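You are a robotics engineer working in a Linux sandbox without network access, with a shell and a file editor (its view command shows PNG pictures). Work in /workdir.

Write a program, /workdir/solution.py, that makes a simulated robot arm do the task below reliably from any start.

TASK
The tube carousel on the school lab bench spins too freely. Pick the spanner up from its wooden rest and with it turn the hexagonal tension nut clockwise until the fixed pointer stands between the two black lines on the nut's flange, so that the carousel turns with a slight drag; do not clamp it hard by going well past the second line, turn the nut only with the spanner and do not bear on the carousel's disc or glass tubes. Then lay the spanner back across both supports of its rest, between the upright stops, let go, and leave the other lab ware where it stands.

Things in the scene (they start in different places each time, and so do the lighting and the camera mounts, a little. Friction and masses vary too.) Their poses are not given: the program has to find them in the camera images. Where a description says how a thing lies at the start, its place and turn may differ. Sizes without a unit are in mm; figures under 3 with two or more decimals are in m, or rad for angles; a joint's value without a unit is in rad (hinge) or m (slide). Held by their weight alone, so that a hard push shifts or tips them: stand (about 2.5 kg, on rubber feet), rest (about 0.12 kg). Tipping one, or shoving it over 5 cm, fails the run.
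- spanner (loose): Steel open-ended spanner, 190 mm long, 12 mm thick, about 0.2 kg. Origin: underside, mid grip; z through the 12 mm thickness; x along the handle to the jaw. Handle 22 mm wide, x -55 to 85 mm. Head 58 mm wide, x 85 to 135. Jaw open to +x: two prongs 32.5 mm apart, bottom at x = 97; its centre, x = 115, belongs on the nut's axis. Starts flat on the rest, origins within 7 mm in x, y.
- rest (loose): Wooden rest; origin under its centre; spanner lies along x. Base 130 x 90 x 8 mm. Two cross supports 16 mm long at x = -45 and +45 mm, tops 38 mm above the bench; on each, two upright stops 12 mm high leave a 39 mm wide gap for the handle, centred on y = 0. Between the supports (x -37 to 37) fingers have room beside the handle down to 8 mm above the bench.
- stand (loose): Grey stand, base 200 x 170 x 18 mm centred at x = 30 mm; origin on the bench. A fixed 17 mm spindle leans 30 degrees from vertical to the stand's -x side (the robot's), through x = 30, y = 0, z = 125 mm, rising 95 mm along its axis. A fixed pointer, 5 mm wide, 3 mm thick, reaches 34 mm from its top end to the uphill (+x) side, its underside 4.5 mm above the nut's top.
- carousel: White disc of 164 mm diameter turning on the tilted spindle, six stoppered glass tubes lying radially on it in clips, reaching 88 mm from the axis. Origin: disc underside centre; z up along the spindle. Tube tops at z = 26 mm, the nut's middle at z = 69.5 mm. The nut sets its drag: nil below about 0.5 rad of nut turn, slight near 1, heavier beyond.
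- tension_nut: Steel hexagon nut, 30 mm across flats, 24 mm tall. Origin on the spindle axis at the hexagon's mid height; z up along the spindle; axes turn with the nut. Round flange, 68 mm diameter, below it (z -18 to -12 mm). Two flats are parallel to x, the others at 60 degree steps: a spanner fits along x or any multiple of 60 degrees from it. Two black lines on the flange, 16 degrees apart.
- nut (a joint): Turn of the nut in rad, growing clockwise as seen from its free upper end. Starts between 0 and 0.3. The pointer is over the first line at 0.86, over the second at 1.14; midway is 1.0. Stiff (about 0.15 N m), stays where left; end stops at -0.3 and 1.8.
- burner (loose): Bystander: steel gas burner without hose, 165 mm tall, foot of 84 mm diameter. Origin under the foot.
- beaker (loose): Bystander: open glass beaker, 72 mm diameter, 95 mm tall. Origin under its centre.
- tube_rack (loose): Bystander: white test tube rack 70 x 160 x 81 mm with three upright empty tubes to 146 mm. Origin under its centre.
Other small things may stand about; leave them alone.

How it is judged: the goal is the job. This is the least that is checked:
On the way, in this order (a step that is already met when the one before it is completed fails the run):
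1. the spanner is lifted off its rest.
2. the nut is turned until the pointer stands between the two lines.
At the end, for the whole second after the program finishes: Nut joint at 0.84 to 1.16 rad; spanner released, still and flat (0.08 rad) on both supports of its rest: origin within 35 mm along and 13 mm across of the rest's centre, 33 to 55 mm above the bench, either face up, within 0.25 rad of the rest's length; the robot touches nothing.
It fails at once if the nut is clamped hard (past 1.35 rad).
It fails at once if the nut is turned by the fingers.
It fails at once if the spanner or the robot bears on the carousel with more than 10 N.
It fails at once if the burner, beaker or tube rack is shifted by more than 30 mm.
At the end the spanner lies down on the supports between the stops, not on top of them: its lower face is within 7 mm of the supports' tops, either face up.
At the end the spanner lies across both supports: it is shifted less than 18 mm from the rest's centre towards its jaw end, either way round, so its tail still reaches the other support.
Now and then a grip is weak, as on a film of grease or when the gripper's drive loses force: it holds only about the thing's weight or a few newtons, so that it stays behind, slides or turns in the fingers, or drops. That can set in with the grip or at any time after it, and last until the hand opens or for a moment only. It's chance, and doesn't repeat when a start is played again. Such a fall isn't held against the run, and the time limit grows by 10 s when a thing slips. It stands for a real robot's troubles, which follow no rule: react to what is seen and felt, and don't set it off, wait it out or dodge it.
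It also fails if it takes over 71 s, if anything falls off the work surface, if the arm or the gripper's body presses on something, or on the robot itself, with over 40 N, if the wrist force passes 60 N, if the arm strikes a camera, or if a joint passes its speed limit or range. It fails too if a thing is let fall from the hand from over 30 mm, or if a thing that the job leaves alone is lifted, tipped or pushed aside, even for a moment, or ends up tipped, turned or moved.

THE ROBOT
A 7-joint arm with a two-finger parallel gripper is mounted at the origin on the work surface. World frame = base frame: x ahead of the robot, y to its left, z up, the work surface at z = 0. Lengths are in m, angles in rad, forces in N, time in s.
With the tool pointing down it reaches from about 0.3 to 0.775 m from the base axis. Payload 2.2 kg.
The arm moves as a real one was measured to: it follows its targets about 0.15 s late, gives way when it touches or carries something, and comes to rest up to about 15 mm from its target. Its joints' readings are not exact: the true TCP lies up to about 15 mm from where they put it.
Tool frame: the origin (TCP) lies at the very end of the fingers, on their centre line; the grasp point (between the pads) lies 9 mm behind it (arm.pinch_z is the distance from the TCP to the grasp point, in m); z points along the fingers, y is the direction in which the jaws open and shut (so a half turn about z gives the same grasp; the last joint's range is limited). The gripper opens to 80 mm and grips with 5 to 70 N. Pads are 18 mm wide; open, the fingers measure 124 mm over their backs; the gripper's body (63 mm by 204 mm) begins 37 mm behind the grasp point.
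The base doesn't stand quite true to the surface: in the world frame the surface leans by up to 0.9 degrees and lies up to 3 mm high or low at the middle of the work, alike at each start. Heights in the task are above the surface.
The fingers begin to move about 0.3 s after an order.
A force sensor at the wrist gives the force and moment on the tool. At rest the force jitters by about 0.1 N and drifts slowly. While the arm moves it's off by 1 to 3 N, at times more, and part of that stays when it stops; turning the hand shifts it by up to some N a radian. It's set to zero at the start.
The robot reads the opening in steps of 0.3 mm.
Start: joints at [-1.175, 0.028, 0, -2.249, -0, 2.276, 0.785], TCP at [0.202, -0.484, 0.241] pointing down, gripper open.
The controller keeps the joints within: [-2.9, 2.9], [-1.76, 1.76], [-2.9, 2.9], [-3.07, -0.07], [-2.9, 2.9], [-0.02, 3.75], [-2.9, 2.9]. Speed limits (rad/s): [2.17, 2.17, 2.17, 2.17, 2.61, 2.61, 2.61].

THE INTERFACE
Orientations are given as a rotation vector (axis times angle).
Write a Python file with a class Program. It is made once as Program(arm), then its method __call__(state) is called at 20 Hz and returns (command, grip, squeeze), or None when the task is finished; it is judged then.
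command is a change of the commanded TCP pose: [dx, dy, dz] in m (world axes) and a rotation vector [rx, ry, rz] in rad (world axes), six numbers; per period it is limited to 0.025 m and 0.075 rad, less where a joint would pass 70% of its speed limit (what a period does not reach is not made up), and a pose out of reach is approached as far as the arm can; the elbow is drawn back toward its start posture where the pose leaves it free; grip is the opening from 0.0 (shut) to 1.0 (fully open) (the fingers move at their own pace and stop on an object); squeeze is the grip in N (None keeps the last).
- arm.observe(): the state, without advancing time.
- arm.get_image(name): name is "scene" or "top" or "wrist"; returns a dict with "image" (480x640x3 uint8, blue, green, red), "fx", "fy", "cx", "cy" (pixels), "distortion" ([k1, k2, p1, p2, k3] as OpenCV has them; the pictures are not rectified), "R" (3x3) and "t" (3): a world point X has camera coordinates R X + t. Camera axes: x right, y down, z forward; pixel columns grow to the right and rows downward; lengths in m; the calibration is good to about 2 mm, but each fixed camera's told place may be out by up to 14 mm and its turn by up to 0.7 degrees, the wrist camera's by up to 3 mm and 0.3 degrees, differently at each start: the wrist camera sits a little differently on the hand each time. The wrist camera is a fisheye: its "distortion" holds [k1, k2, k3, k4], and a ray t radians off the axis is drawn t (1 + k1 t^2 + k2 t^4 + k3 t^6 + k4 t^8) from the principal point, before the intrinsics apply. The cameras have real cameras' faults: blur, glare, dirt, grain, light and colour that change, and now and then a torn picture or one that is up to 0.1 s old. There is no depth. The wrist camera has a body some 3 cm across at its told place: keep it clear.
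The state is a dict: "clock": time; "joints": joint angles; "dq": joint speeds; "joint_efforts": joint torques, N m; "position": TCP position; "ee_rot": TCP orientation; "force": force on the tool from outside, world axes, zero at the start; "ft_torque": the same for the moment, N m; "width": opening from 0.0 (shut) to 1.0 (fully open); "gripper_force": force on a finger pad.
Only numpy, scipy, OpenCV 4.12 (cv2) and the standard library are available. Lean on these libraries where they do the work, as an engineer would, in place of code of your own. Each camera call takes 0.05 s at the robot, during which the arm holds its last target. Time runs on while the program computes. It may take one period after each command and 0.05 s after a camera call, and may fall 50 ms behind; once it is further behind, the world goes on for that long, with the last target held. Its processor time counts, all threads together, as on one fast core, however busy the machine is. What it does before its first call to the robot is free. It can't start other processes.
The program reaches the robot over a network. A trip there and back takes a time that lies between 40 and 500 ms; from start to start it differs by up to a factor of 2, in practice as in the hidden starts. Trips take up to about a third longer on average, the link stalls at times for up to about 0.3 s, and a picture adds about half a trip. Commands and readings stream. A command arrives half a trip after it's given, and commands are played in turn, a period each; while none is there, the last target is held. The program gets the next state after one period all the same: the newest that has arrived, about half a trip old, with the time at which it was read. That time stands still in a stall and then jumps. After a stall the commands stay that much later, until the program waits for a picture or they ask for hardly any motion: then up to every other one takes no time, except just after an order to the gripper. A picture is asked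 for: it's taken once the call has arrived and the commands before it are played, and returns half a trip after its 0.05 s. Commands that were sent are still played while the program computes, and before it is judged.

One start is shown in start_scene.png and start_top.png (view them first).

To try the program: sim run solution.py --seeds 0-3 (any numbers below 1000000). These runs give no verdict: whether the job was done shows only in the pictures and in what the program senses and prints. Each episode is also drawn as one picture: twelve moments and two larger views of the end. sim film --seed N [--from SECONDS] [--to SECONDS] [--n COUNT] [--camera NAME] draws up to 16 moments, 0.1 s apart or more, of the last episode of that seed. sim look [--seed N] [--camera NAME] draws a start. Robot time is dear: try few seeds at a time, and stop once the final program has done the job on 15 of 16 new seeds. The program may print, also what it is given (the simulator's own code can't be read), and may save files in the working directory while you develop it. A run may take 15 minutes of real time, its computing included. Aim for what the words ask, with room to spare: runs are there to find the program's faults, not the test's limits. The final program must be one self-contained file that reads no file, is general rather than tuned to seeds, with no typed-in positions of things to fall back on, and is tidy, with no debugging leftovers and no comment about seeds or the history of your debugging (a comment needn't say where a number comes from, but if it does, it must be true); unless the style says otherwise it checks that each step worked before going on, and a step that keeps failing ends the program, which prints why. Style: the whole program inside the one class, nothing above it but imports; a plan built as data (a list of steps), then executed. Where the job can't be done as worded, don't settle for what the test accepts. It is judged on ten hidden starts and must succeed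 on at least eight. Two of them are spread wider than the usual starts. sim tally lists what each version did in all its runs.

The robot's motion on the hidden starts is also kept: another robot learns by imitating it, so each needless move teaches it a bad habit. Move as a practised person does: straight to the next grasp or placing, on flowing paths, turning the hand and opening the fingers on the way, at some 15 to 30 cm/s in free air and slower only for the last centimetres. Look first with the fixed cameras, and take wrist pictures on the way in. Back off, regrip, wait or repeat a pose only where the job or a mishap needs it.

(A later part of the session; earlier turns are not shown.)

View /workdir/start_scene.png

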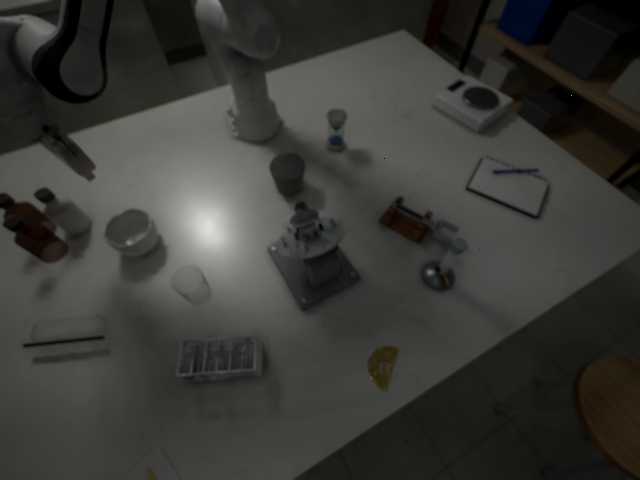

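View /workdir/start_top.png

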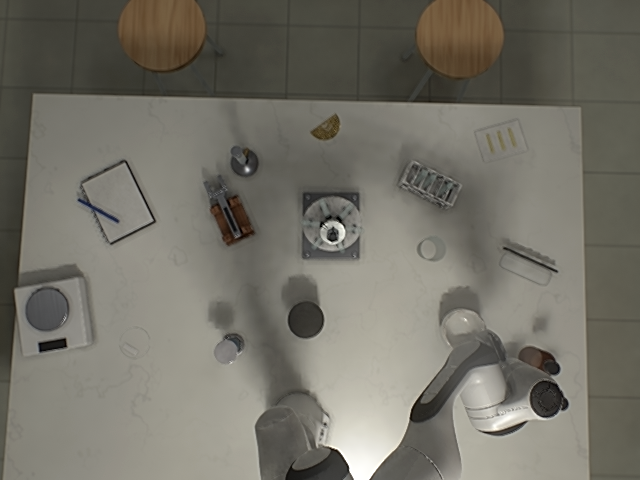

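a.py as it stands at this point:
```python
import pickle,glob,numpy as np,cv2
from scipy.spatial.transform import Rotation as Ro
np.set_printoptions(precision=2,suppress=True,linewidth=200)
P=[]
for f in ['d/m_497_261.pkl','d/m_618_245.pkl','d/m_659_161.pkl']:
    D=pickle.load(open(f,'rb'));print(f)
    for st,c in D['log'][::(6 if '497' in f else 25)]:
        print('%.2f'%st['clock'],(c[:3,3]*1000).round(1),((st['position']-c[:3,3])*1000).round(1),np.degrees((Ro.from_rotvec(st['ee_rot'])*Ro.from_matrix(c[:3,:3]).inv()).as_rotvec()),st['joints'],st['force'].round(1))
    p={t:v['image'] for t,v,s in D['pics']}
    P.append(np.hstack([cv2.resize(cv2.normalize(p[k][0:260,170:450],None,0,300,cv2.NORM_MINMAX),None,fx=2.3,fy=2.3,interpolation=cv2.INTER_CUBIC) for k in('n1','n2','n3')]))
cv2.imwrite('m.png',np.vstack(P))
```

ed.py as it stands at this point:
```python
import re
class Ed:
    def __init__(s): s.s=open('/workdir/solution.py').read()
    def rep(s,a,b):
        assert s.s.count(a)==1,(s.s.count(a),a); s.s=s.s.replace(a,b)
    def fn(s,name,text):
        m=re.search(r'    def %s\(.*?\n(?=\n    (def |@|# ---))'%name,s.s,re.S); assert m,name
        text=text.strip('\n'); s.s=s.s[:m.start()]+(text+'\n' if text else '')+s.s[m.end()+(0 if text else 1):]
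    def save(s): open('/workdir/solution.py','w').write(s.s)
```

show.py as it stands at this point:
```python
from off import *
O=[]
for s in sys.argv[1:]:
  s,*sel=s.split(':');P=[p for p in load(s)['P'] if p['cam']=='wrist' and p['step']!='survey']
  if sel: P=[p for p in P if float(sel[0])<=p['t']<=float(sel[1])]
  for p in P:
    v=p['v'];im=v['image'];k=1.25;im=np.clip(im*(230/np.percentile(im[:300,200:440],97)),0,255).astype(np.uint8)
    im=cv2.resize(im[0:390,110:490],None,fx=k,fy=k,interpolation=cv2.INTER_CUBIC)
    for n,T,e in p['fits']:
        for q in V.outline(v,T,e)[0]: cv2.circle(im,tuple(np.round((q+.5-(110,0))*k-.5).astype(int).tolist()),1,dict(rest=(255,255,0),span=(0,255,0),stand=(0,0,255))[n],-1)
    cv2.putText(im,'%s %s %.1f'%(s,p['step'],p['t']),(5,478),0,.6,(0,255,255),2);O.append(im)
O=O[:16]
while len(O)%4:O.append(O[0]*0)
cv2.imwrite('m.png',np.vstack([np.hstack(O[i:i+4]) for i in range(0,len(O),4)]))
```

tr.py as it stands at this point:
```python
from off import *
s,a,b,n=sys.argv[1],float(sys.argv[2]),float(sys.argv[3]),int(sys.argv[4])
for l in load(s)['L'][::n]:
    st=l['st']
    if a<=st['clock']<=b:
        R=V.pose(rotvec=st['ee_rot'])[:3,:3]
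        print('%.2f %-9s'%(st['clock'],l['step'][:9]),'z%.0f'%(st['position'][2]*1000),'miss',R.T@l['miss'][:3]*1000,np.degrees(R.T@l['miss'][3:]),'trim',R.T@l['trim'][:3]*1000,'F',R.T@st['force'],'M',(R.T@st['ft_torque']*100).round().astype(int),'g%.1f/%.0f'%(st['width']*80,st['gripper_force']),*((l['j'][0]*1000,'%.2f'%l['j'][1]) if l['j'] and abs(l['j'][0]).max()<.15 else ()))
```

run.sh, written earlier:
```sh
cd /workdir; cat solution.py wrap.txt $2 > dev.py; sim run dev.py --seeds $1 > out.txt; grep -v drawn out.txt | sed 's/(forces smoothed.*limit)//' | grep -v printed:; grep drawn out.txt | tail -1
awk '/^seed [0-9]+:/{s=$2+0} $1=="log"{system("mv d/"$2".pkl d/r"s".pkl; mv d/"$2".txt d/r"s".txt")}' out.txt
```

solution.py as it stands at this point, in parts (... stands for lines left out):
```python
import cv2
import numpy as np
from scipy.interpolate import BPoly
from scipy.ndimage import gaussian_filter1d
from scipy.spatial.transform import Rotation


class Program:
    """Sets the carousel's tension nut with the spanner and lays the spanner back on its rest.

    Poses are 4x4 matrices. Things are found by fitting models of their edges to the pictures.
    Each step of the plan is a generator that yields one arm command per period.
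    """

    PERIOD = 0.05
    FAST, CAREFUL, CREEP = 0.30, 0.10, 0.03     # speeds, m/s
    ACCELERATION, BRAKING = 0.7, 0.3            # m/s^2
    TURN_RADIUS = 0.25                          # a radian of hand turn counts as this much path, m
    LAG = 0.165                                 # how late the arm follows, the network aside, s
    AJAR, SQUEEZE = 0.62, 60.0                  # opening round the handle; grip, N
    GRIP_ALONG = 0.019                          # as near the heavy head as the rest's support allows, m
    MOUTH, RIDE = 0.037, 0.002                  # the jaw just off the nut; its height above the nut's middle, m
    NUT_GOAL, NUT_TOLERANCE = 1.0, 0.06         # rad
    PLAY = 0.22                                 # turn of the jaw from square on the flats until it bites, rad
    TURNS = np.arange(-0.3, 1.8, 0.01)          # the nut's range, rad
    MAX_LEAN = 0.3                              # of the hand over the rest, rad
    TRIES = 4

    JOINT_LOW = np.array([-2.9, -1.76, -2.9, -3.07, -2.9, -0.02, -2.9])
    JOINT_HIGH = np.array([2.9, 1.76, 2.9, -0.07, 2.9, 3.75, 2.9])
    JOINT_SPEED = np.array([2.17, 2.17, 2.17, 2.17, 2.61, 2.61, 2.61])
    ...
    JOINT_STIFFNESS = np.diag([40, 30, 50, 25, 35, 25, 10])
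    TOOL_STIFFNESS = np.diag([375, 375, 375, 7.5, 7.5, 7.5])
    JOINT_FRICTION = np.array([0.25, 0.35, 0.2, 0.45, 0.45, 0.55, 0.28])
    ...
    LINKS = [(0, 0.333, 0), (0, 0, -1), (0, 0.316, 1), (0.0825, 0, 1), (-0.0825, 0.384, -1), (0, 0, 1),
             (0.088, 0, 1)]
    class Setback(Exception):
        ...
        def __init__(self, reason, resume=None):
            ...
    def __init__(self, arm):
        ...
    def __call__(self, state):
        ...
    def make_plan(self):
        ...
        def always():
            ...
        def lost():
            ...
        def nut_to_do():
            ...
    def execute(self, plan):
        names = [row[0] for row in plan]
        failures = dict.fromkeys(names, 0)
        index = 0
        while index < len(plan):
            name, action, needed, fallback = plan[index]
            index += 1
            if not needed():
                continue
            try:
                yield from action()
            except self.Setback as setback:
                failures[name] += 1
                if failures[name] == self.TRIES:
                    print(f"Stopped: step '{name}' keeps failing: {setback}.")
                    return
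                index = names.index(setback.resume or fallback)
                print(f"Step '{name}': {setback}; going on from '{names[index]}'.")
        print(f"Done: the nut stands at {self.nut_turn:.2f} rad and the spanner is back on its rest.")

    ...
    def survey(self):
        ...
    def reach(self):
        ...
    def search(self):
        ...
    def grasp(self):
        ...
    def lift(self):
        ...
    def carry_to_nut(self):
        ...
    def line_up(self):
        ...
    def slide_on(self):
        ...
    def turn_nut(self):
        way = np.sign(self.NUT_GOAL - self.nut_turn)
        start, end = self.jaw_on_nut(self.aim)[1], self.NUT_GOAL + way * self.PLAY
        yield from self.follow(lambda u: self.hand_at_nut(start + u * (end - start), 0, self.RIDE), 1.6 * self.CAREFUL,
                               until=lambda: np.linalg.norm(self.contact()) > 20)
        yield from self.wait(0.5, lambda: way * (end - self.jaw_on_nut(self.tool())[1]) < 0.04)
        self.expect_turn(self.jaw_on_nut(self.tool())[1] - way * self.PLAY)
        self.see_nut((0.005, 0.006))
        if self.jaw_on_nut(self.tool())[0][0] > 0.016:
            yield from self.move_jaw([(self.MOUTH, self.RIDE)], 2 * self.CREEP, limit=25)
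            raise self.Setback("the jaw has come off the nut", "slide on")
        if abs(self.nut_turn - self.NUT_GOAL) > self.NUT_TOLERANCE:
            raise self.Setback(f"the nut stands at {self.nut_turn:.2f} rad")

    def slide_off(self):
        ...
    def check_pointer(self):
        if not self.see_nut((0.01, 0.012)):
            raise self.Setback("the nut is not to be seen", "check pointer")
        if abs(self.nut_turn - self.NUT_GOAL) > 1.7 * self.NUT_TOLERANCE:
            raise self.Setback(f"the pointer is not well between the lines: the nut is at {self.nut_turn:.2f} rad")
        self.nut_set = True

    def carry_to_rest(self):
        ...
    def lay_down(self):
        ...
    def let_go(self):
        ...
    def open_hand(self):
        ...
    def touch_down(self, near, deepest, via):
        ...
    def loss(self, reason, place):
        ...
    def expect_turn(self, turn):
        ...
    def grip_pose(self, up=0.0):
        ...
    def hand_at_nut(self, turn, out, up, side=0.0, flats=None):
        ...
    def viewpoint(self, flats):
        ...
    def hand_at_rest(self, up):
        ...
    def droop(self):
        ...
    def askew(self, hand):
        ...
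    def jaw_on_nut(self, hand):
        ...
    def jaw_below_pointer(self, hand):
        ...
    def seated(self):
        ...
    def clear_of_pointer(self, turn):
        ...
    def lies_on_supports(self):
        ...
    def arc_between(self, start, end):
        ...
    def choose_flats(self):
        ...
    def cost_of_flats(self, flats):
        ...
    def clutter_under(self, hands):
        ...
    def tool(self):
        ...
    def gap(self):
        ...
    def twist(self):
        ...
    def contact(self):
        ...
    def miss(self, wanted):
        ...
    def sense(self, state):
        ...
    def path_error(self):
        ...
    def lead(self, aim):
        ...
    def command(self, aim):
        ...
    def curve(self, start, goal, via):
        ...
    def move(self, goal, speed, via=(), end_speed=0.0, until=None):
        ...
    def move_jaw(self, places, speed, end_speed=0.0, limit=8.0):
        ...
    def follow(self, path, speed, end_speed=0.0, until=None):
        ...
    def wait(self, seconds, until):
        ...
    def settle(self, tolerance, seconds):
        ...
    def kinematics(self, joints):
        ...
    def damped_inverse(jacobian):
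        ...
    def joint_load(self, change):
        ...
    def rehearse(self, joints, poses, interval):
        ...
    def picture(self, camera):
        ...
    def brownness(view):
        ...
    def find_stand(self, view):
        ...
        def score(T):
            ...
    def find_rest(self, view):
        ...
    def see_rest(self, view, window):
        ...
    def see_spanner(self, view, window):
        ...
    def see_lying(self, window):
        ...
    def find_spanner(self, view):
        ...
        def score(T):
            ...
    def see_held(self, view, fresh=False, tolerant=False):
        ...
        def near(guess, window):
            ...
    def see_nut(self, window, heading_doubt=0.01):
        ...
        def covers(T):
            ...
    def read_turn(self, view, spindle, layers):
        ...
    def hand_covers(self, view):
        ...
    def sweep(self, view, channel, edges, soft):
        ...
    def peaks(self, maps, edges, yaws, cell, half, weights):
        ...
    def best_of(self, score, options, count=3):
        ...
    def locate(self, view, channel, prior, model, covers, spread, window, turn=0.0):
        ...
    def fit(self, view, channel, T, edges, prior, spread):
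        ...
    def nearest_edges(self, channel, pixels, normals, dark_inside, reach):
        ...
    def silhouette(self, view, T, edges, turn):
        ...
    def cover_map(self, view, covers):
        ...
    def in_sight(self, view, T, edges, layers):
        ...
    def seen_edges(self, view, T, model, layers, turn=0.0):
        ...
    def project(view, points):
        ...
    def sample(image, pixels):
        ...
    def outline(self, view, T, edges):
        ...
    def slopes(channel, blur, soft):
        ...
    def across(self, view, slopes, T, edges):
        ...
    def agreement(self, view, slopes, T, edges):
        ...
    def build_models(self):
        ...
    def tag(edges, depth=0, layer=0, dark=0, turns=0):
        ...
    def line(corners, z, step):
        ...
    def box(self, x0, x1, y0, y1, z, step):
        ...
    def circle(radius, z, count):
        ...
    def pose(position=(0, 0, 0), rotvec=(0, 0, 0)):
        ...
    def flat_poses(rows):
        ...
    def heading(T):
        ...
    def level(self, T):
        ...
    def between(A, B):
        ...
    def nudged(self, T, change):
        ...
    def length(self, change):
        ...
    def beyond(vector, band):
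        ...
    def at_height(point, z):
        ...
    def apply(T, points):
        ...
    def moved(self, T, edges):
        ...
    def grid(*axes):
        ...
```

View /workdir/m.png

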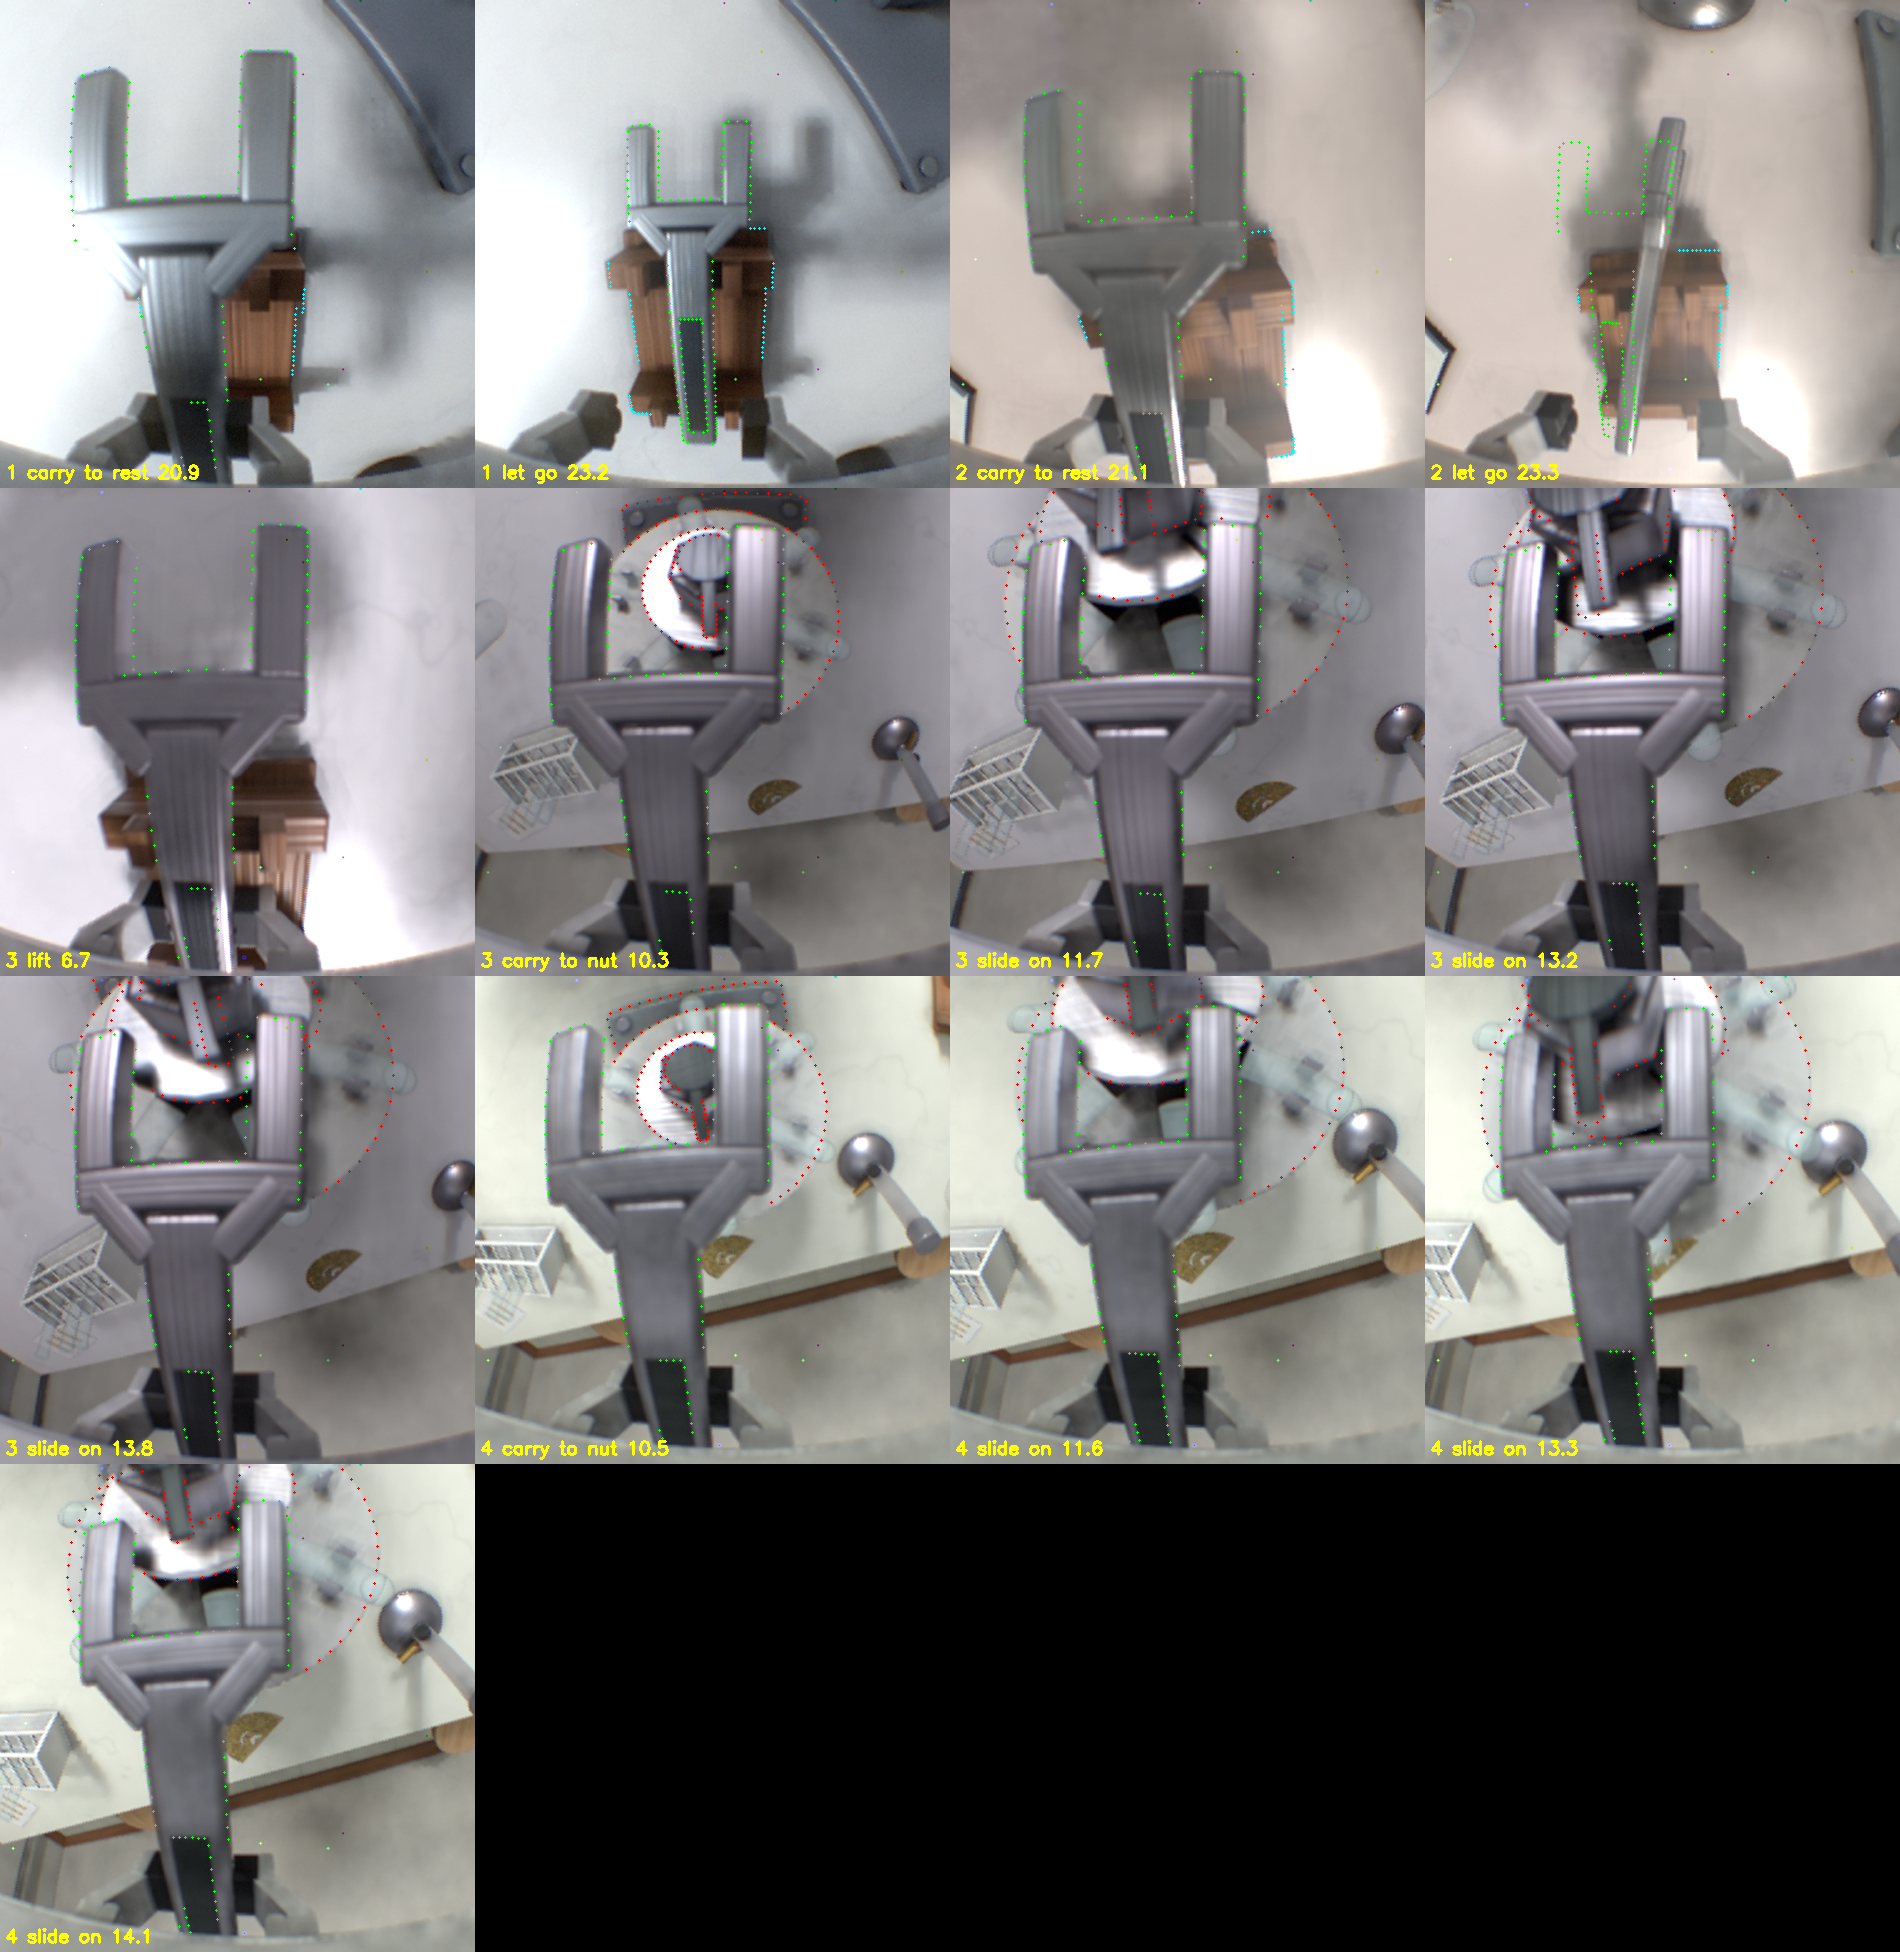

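```bash
cd /workdir; sed -i 's/    v=None/    v=None;pinch_z=.0088/' off.py; sed -i 's/yield from a()/yield from a() or ()/' wrap.txt; python3 - <<'E'
from ed import Ed
e=Ed()
e.rep("yield from action()","yield from action() or ()")
e.rep("Each step of the plan is a generator that yields one arm command per period.","The steps of the plan that move the arm are generators of one command per period.")
e.rep("PLAY = 0.22 ","PLAY = 0.25 ")
e.rep('''        start, end = self.jaw_on_nut(self.aim)[1], self.NUT_GOAL + way * self.PLAY
''','''        start = self.jaw_on_nut(self.aim)[1]
        end = self.NUT_GOAL + way * np.clip(way * (start - self.nut_turn), self.PLAY, self.PLAY + 0.15)
''')
e.rep("NUT_GOAL, NUT_TOLERANCE = 1.0, 0.06","NUT_GOAL, NUT_TOLERANCE = 1.0, 0.07")
e.rep("1.7 * self.NUT_TOLERANCE","1.3 * self.NUT_TOLERANCE")
e.save()
E
python3 show.py 1:8:15.1 1:17:20 2:8:20 3:8:20 4:8:20; python3 tr.py 3 9.5 24 3; bash run.sh 5-12
```

View /workdir/m.png

```text
9.53 carry to  z315 miss [-5.8  5.6  5.1] [-0.6  0.  -1.1] trim [ 1.5 -0.9 -0.7] F [ 0.6 -0.8  1.1] M [38 80 -4] g21.3/60 [ -51.7   86.3 -110.3] 0.64
9.69 carry to  z310 miss [-8.8  4.9  4.4] [-0.5 -0.4 -1.2] trim [0.2 0.4 0.3] F [ 0.5 -1.4  1.5] M [35 85 -5] g21.3/60 [-27.8  73.4 -97.1] 0.50
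9.82 carry to  z308 miss [-6.9  5.1  4.2] [-0.1 -0.8 -0.7] trim [-1.4  1.2  1.2] F [ 0.8 -1.   1.8] M [35 83 -5] g21.3/60 [-10.2  61.6 -88.3] 0.40
9.99 carry to  z305 miss [-4.5  2.6  4.3] [ 0.3 -0.9 -0.2] trim [-3.6  1.9  2.6] F [ 1.6 -0.8  2.9] M [23 85 -5] g21.3/60 [  7.4  46.6 -78.3] 0.29
10.13 carry to  z301 miss [-2.2  0.7  4.1] [ 0.4 -0.9  0. ] trim [-5.   2.   3.9] F [ 1.1 -0.5  1.4] M [21 85 -5] g21.3/60 [ 18.   32.9 -69.3] 0.21
10.29 line up   z293 miss [0.9 0.9 3. ] [ 0.5 -0.7  0.9] trim [-5.7  1.8  5.2] F [ 0.3 -1.2  1.4] M [15 84 -5] g21.3/60 [ 25.8  16.2 -40. ] 0.10
10.80 line up   z283 miss [ 0.7  1.6 -6.8] [ 0.3 -0.1  2.6] trim [-5.7  2.   4.5] F [ 1.2 -0.4  1.8] M [14 89 -2] g21.3/60 [ 27.3  16.2 -39.5] 0.10
10.95 line up   z286 miss [ 1.6  1.2 -5.7] [0.2 0.2 2.4] trim [-5.5  2.3  3.4] F [1.9 0.5 2.4] M [  5 100  -4] g21.3/60 [ 31.   14.6 -40.3] 0.10
11.08 line up   z293 miss [ 2.4  0.  -2.2] [-0.   0.7  1.7] trim [-5.2  2.5  2.7] F [1.7 0.3 2.1] M [12 92 -3] g21.3/60 [ 40.    9.8 -42.7] 0.11
11.25 line up   z298 miss [2.1 0.8 1.5] [-0.1  0.7  1.3] trim [-4.8  2.6  2.5] F [ 1.4 -0.   1.3] M [16 92 -3] g21.3/60 [ 49.7   2.  -43.7] 0.13
11.39 line up   z298 miss [0.7 0.4 3. ] [-0.2  0.5  1.4] trim [-4.5  2.8  2.7] F [ 1.3 -0.3  1.8] M [14 93 -4] g21.3/60 [ 55.6  -2.7 -40.7] 0.14
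11.55 line up   z293 miss [1. 1. 2.] [-0.1  0.3  1.3] trim [-4.2  3.   3.3] F [ 0.8 -0.4  1.1] M [18 88 -5] g21.3/60 [ 61.   -5.7 -33.3] 0.16
11.70 line up   z283 miss [-0.7  0.8  0.6] [ 0.1 -0.4  1.2] trim [-4.   3.4  3.6] F [ 0.9 -0.4  1.5] M [24 86 -3] g21.3/60 [ 61.4  -5.4 -23. ] 0.19
11.85 line up   z269 miss [-0.1 -0.1  0.4] [ 0.2 -0.9  1.5] trim [-4.   3.7  3.8] F [ 1.4 -0.5  2.8] M [29 90 -3] g21.3/60 [ 58.1  -2.7 -10.6] 0.23
12.00 slide on  z257 miss [ 3.3 -1.6 -4.3] [ 0.2 -0.8  1.1] trim [-3.6  3.7  3.6] F [ 0.8 -0.2  2.8] M [29 85 -4] g21.3/60 [51.9  0.6  0.2] 0.26
12.14 slide on  z249 miss [ 5.  -2.3 -7.8] [ 0.1 -0.5  0.8] trim [-2.7  3.3  2.5] F [ 0.8 -0.3  1.4] M [25 94 -5] g21.3/60 [43.6  1.9  5.4] 0.26
12.30 slide on  z249 miss [ 3.6 -2.3 -7.8] [0.1 0.  0.7] trim [-1.6  2.7  0.5] F [ 0.8 -0.2  0.9] M [21 90  0] g21.3/60 [40.6  1.9  5.7] 0.27
12.45 slide on  z250 miss [ 2.2 -1.5 -5. ] [0.2 0.1 0.5] trim [-0.7  2.2 -1.4] F [ 1.  -0.6  2.1] M [30 91 -2] g21.3/60 [39.2  1.3  3.1] 0.27
12.60 slide on  z251 miss [ 1.8 -1.1 -2.6] [0.4 0.1 0.3] trim [-0.1  1.8 -2.6] F [ 0.9 -0.5  1.8] M [29 88 -2] g21.3/60 [37.3  0.9  0.6] 0.27
12.75 slide on  z251 miss [ 1.1 -0.7 -0.7] [0.5 0.  0.4] trim [ 0.3  1.5 -3.2] F [ 0.9 -0.8  2. ] M [30 89 -3] g21.3/60 [33.8  0.6 -1.3] 0.27
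12.90 slide on  z250 miss [ 0.3 -0.1  0.2] [ 0.4 -0.   0.7] trim [ 0.5  1.4 -3.3] F [ 1.  -0.2  2.1] M [27 90 -2] g21.3/60 [30.4 -0.3 -2.2] 0.27
13.05 slide on  z249 miss [-0.   0.3  0.2] [ 0.3 -0.   0.8] trim [ 0.6  1.4 -3.3] F [ 1.  -0.5  1.9] M [28 90 -5] g21.3/60 [27.2 -0.7 -2.2] 0.26
13.20 slide on  z247 miss [-0.2  0.1 -0.1] [ 0.2 -0.   0.7] trim [ 0.6  1.4 -3.3] F [ 1.2 -0.5  1.8] M [28 91 -4] g21.3/60 [24.4 -0.4 -1.9] 0.27
13.35 slide on  z246 miss [-0.2 -0.3 -0.4] [ 0.2 -0.   0.6] trim [ 0.5  1.4 -3.4] F [ 0.8 -0.6  1.5] M [29 89 -5] g21.3/60 [21.8  0.1 -1.7] 0.27
13.50 slide on  z244 miss [ 0.6 -0.6 -0.5] [ 0.1 -0.   0.5] trim [ 0.6  1.3 -3.5] F [ 0.9 -0.   2.1] M [28 89 -3] g21.3/60 [18.3  0.5 -1.5] 0.27
13.65 slide on  z241 miss [ 0.5 -0.8 -0.6] [ 0.1 -0.   0.4] trim [ 0.7  1.2 -3.6] F [ 0.9 -0.4  2.2] M [27 91 -2] g21.3/60 [13.7  0.7 -1.4] 0.27
13.80 slide on  z239 miss [ 0.3 -0.7 -0.5] [ 0.1 -0.   0.3] trim [ 0.8  1.  -3.7] F [ 1.  -0.8  1.4] M [27 90 -2] g21.3/60 [ 8.9  0.7 -1.5] 0.27
13.95 turn      z237 miss [ 0.1 -0.5 -0.2] [ 0.  -0.   0.3] trim [ 0.9  0.8 -3.8] F [ 1.1 -0.5  1.7] M [27 90 -5] g21.3/60 [-0.1 -0.  -1.3] 0.27
14.28 turn      z236 miss [-0.  -0.1  0.1] [-0.   0.1  0.4] trim [ 0.9  0.7 -3.8] F [ 0.1 -0.3  2.4] M [23 66 -1] g21.3/60 [-0.1 -0.1 -1.6] 0.27
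14.43 turn      z237 miss [-0.  -0.6 -0.2] [-0.1  0.1 -0. ] trim [ 0.9  0.7 -3.9] F [0.  0.1 2.4] M [32 65 -8] g21.3/60 [-0.   0.6 -1.8] 0.29
14.58 turn      z236 miss [ 0.  -0.2  0.2] [-0.3  0.2  0.3] trim [ 0.9  0.5 -3.9] F [-0.3 -0.1  1.9] M [25 72  0] g21.3/60 [ 0.   0.2 -2.2] 0.36
14.72 turn      z234 miss [-0.   0.6  0.4] [-0.3  0.2  0.1] trim [ 1.   0.5 -3.8] F [0.2 0.7 1.5] M [13 66  9] g21.3/60 [-0.  -0.6 -2.4] 0.45
14.88 turn      z232 miss [-0.   0.3  0.5] [-0.1  0.1  0.1] trim [ 1.   0.4 -3.8] F [0.1 0.2 1.5] M [ 27  61 -10] g21.3/60 [-0.  -0.3 -2.5] 0.55
14.93 turn      z231 miss [0.  0.3 0.5] [-0.   0.1  0.3] trim [ 1.   0.4 -3.7] F [0.2 0.1 1.6] M [27 61 -8] g21.3/60 [ 0.  -0.3 -2.5] 0.58
15.18 turn      z227 miss [0.3 0.2 0.4] [0.  0.1 0.2] trim [ 1.1  0.3 -3.7] F [-0.1  0.1  1.8] M [53 54 -7] g21.3/60 [ 0.3 -0.2 -2.4] 0.72
15.33 turn      z226 miss [ 0.3 -0.1  0.4] [0.1 0.1 2.9] trim [ 1.1  0.3 -3.6] F [-0.3 -0.7  2.2] M [ 74  41 -29] g21.3/60 [ 0.3  0.1 -2.4] 0.74
15.48 turn      z225 miss [0.4 0.  0.3] [0.1 0.1 0.4] trim [ 1.2  0.2 -3.6] F [-0.3 -0.8  2. ] M [ 69  46 -15] g21.3/60 [ 0.4 -0.  -2.3] 0.79
15.63 turn      z223 miss [0.4 0.  0.3] [0.  0.1 0. ] trim [ 1.2  0.2 -3.5] F [-1.1  0.4  1.9] M [ 61  38 -18] g21.3/60 [ 0.4 -0.  -2.3] 0.83
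15.78 turn      z220 miss [0.6 0.  0.2] [0.1 0.1 0.2] trim [ 1.3  0.1 -3.5] F [-0.7 -0.1  2.1] M [ 61  36 -13] g21.3/60 [ 0.6 -0.  -2.2] 0.91
15.93 turn      z216 miss [ 0.7 -0.   0.2] [0.1 0.1 0.2] trim [ 1.4 -0.1 -3.5] F [-1.3  0.   2. ] M [ 62  21 -10] g21.3/60 [ 0.7  0.  -2.2] 1.01
16.08 turn      z212 miss [ 0.8 -0.1  0.2] [0.2 0.1 0.3] trim [ 1.5 -0.2 -3.4] F [-0.5 -0.8  2.6] M [69 11 -9] g21.3/60 [ 0.8  0.1 -2.2] 1.10
16.23 turn      z209 miss [ 0.9 -0.3  0.2] [0.3 0.1 2.6] trim [ 1.6 -0.4 -3.4] F [-2.   0.4  1.8] M [ 79   2 -12] g21.3/60 [ 0.9  0.3 -2.2] 1.17
16.73 slide off z206 miss [ 0.8 -0.6  0.1] [ 0.1  0.2 -1.5] trim [ 1.7 -0.5 -3.4] F [-1.9 -2.   1.8] M [109 -12 -29] g21.3/60 [-0.4 -0.5 -0.8] 1.24
16.88 slide off z206 miss [ 0.8 -0.6  0.2] [ 0.1  0.2 -1.5] trim [ 1.8 -0.6 -3.4] F [-1.3 -2.8  2.4] M [124  -9 -24] g21.3/60 [-0.4 -0.5 -0.9] 1.24
17.02 slide off z209 miss [ 0.4 -0.2  0.5] [ 0.   0.4 -0.6] trim [ 1.8 -0.5 -3.4] F [-0.3 -2.7  2. ] M [125  21 -14] g21.3/60 [-0.2 -0.6 -1.3] 1.19
17.18 slide off z214 miss [-1.  -0.5  0.8] [ 0.1  0.5 -0.3] trim [ 1.9 -0.4 -3.3] F [ 1.5 -3.6  3. ] M [141  45 -29] g21.3/60 [-0.   0.2 -2. ] 1.12
17.32 slide off z218 miss [-2.4 -0.7  1.3] [ 0.1  0.4 -1.1] trim [ 1.9 -0.4 -3.2] F [ 1.3 -3.7  2.9] M [129  63 -28] g21.3/60 [ 0.3  0.7 -2.9] 1.04
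17.47 slide off z221 miss [-2.2 -0.4  1.8] [ 0.1  0.3 -2. ] trim [ 1.7 -0.4 -3. ] F [ 2.1 -2.7  2.8] M [116  77 -21] g21.3/60 [ 2.1  0.6 -3.8] 1.00
17.62 slide off z226 miss [-2.9 -0.   4. ] [ 0.2  0.4 -1.4] trim [ 1.6 -0.4 -2.8] F [ 1.3 -2.4  1.7] M [101  63 -14] g21.3/60 [12.8  0.4 -5.9] 0.99
17.77 slide off z230 miss [-2.2  0.2  4.8] [ 0.2  0.4 -1.3] trim [ 1.2 -0.4 -2. ] F [ 0.6 -1.3  1.9] M [ 99  53 -13] g21.3/60 [24.9  0.3 -6.6] 0.99
17.93 slide off z234 miss [-1.7 -0.5  3.7] [ 0.2  0.4 -1.1] trim [ 0.7 -0.4 -1. ] F [ 1.5 -0.9  2.7] M [83 60 -3] g21.3/60 [36.1  1.2 -6.6] 0.99
18.07 slide off z244 miss [ 2.5 -0.6 -0.7] [ 0.3  0.6 -0.6] trim [ 0.4 -0.5 -0.6] F [-0.1 -1.3  2.4] M [86 38 -4] g21.3/60 [ 51.2   1.3 -12.2] 0.98
18.23 slide off z257 miss [ 5.  -3.8 -1.2] [ 0.3  0.5 -0.3] trim [ 1.2 -0.8 -0.8] F [-0.4 -0.7  2.3] M [83 44 -5] g21.3/60 [ 54.6   5.4 -24.7] 0.97
18.38 slide off z271 miss [ 4.9 -5.9 -2.8] [ 0.4  0.2 -0.2] trim [ 2.4 -2.1 -1.2] F [ 0.2 -1.3  0.8] M [83 43 -4] g21.3/60 [ 45.5  13.8 -40.4] 0.97
seed 5: ran (23.77 s, 0.41 s of it while the program computed)
  peaks : {'wrist_N': 10.54, 'joint_speed': 0.57}
    Done: the nut stands at 1.01 rad and the spanner is back on its rest.
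    log 9362808 flats 2 trip 0.078 final [-4.9 -1.4  0.6] [-0.   0.   0.5]
seed 6: ran (25.93 s, 0.54 s of it while the program computed)
  peaks : {'wrist_N': 10.89, 'joint_speed': 0.56}
    Done: the nut stands at 1.01 rad and the spanner is back on its rest.
    log 9425684 flats 1 trip 0.078 final [-0.1 -0.4  1.6] [-0.  -0.2 -1.1]
seed 7: ran (24.1 s, 0.52 s of it while the program computed)
  peaks : {'wrist_N': 6.63, 'joint_speed': 0.51}
    Done: the nut stands at 1.04 rad and the spanner is back on its rest.
    log 9007633 flats 3 trip 0.078 final [-4.3  0.3  1.1] [-0.  -0.1 -1.2]
seed 8: ran (24.98 s, 0.44 s of it while the program computed)
  peaks : {'wrist_N': 14.0, 'joint_speed': 0.59}
    Done: the nut stands at 1.01 rad and the spanner is back on its rest.
    log 11000597 flats 2 trip 0.083 final [-6.6  0.1  0. ] [ 0.1 -0.4 -1.2]
seed 9: ran (25.23 s, 0.57 s of it while the program computed)
  peaks : {'wrist_N': 6.79, 'joint_speed': 0.59}
    Done: the nut stands at 1.05 rad and the spanner is back on its rest.
    log 40267626 flats 3 trip 0.067 final [-8.4  0.7 -1.5] [ 0.1 -0.2 -0.8]
seed 10: ran (26.24 s, 0.57 s of it while the program computed)
  peaks : {'wrist_N': 7.01, 'joint_speed': 0.72}
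    Done: the nut stands at 0.99 rad and the spanner is back on its rest.
    log 41532553 flats 2 trip 0.094 final [ 1.2 -4.  -1.6] [-0.  -0.1  0.7]
seed 11: ran (33.09 s, 1.08 s of it while the program computed)
  peaks : {'wrist_N': 4.89, 'joint_speed': 0.49}
    Step 'grasp': the fingers did not close firmly on the handle; going on from 'grasp'.
    Step 'grasp': the spanner is not under the hand; going on from 'search'.
    Done: the nut stands at 1.00 rad and the spanner is back on its rest.
    log 49176310 flats 1 trip 0.078 final [-2.4 -3.2  1.5] [ 0.  -0.1 -0.3]
seed 12: ran (24.16 s, 0.3 s of it while the program computed)
  peaks : {'wrist_N': 7.46, 'joint_speed': 0.64}
    Done: the nut stands at 0.99 rad and the spanner is back on its rest.
    log 40442651 flats 2 trip 0.067 final [-1.7 -0.8  1.1] [-0.  -0.3 -0.4]
8 run
seed 12 drawn, picture: /workdir/pics/film_25_12.png
```

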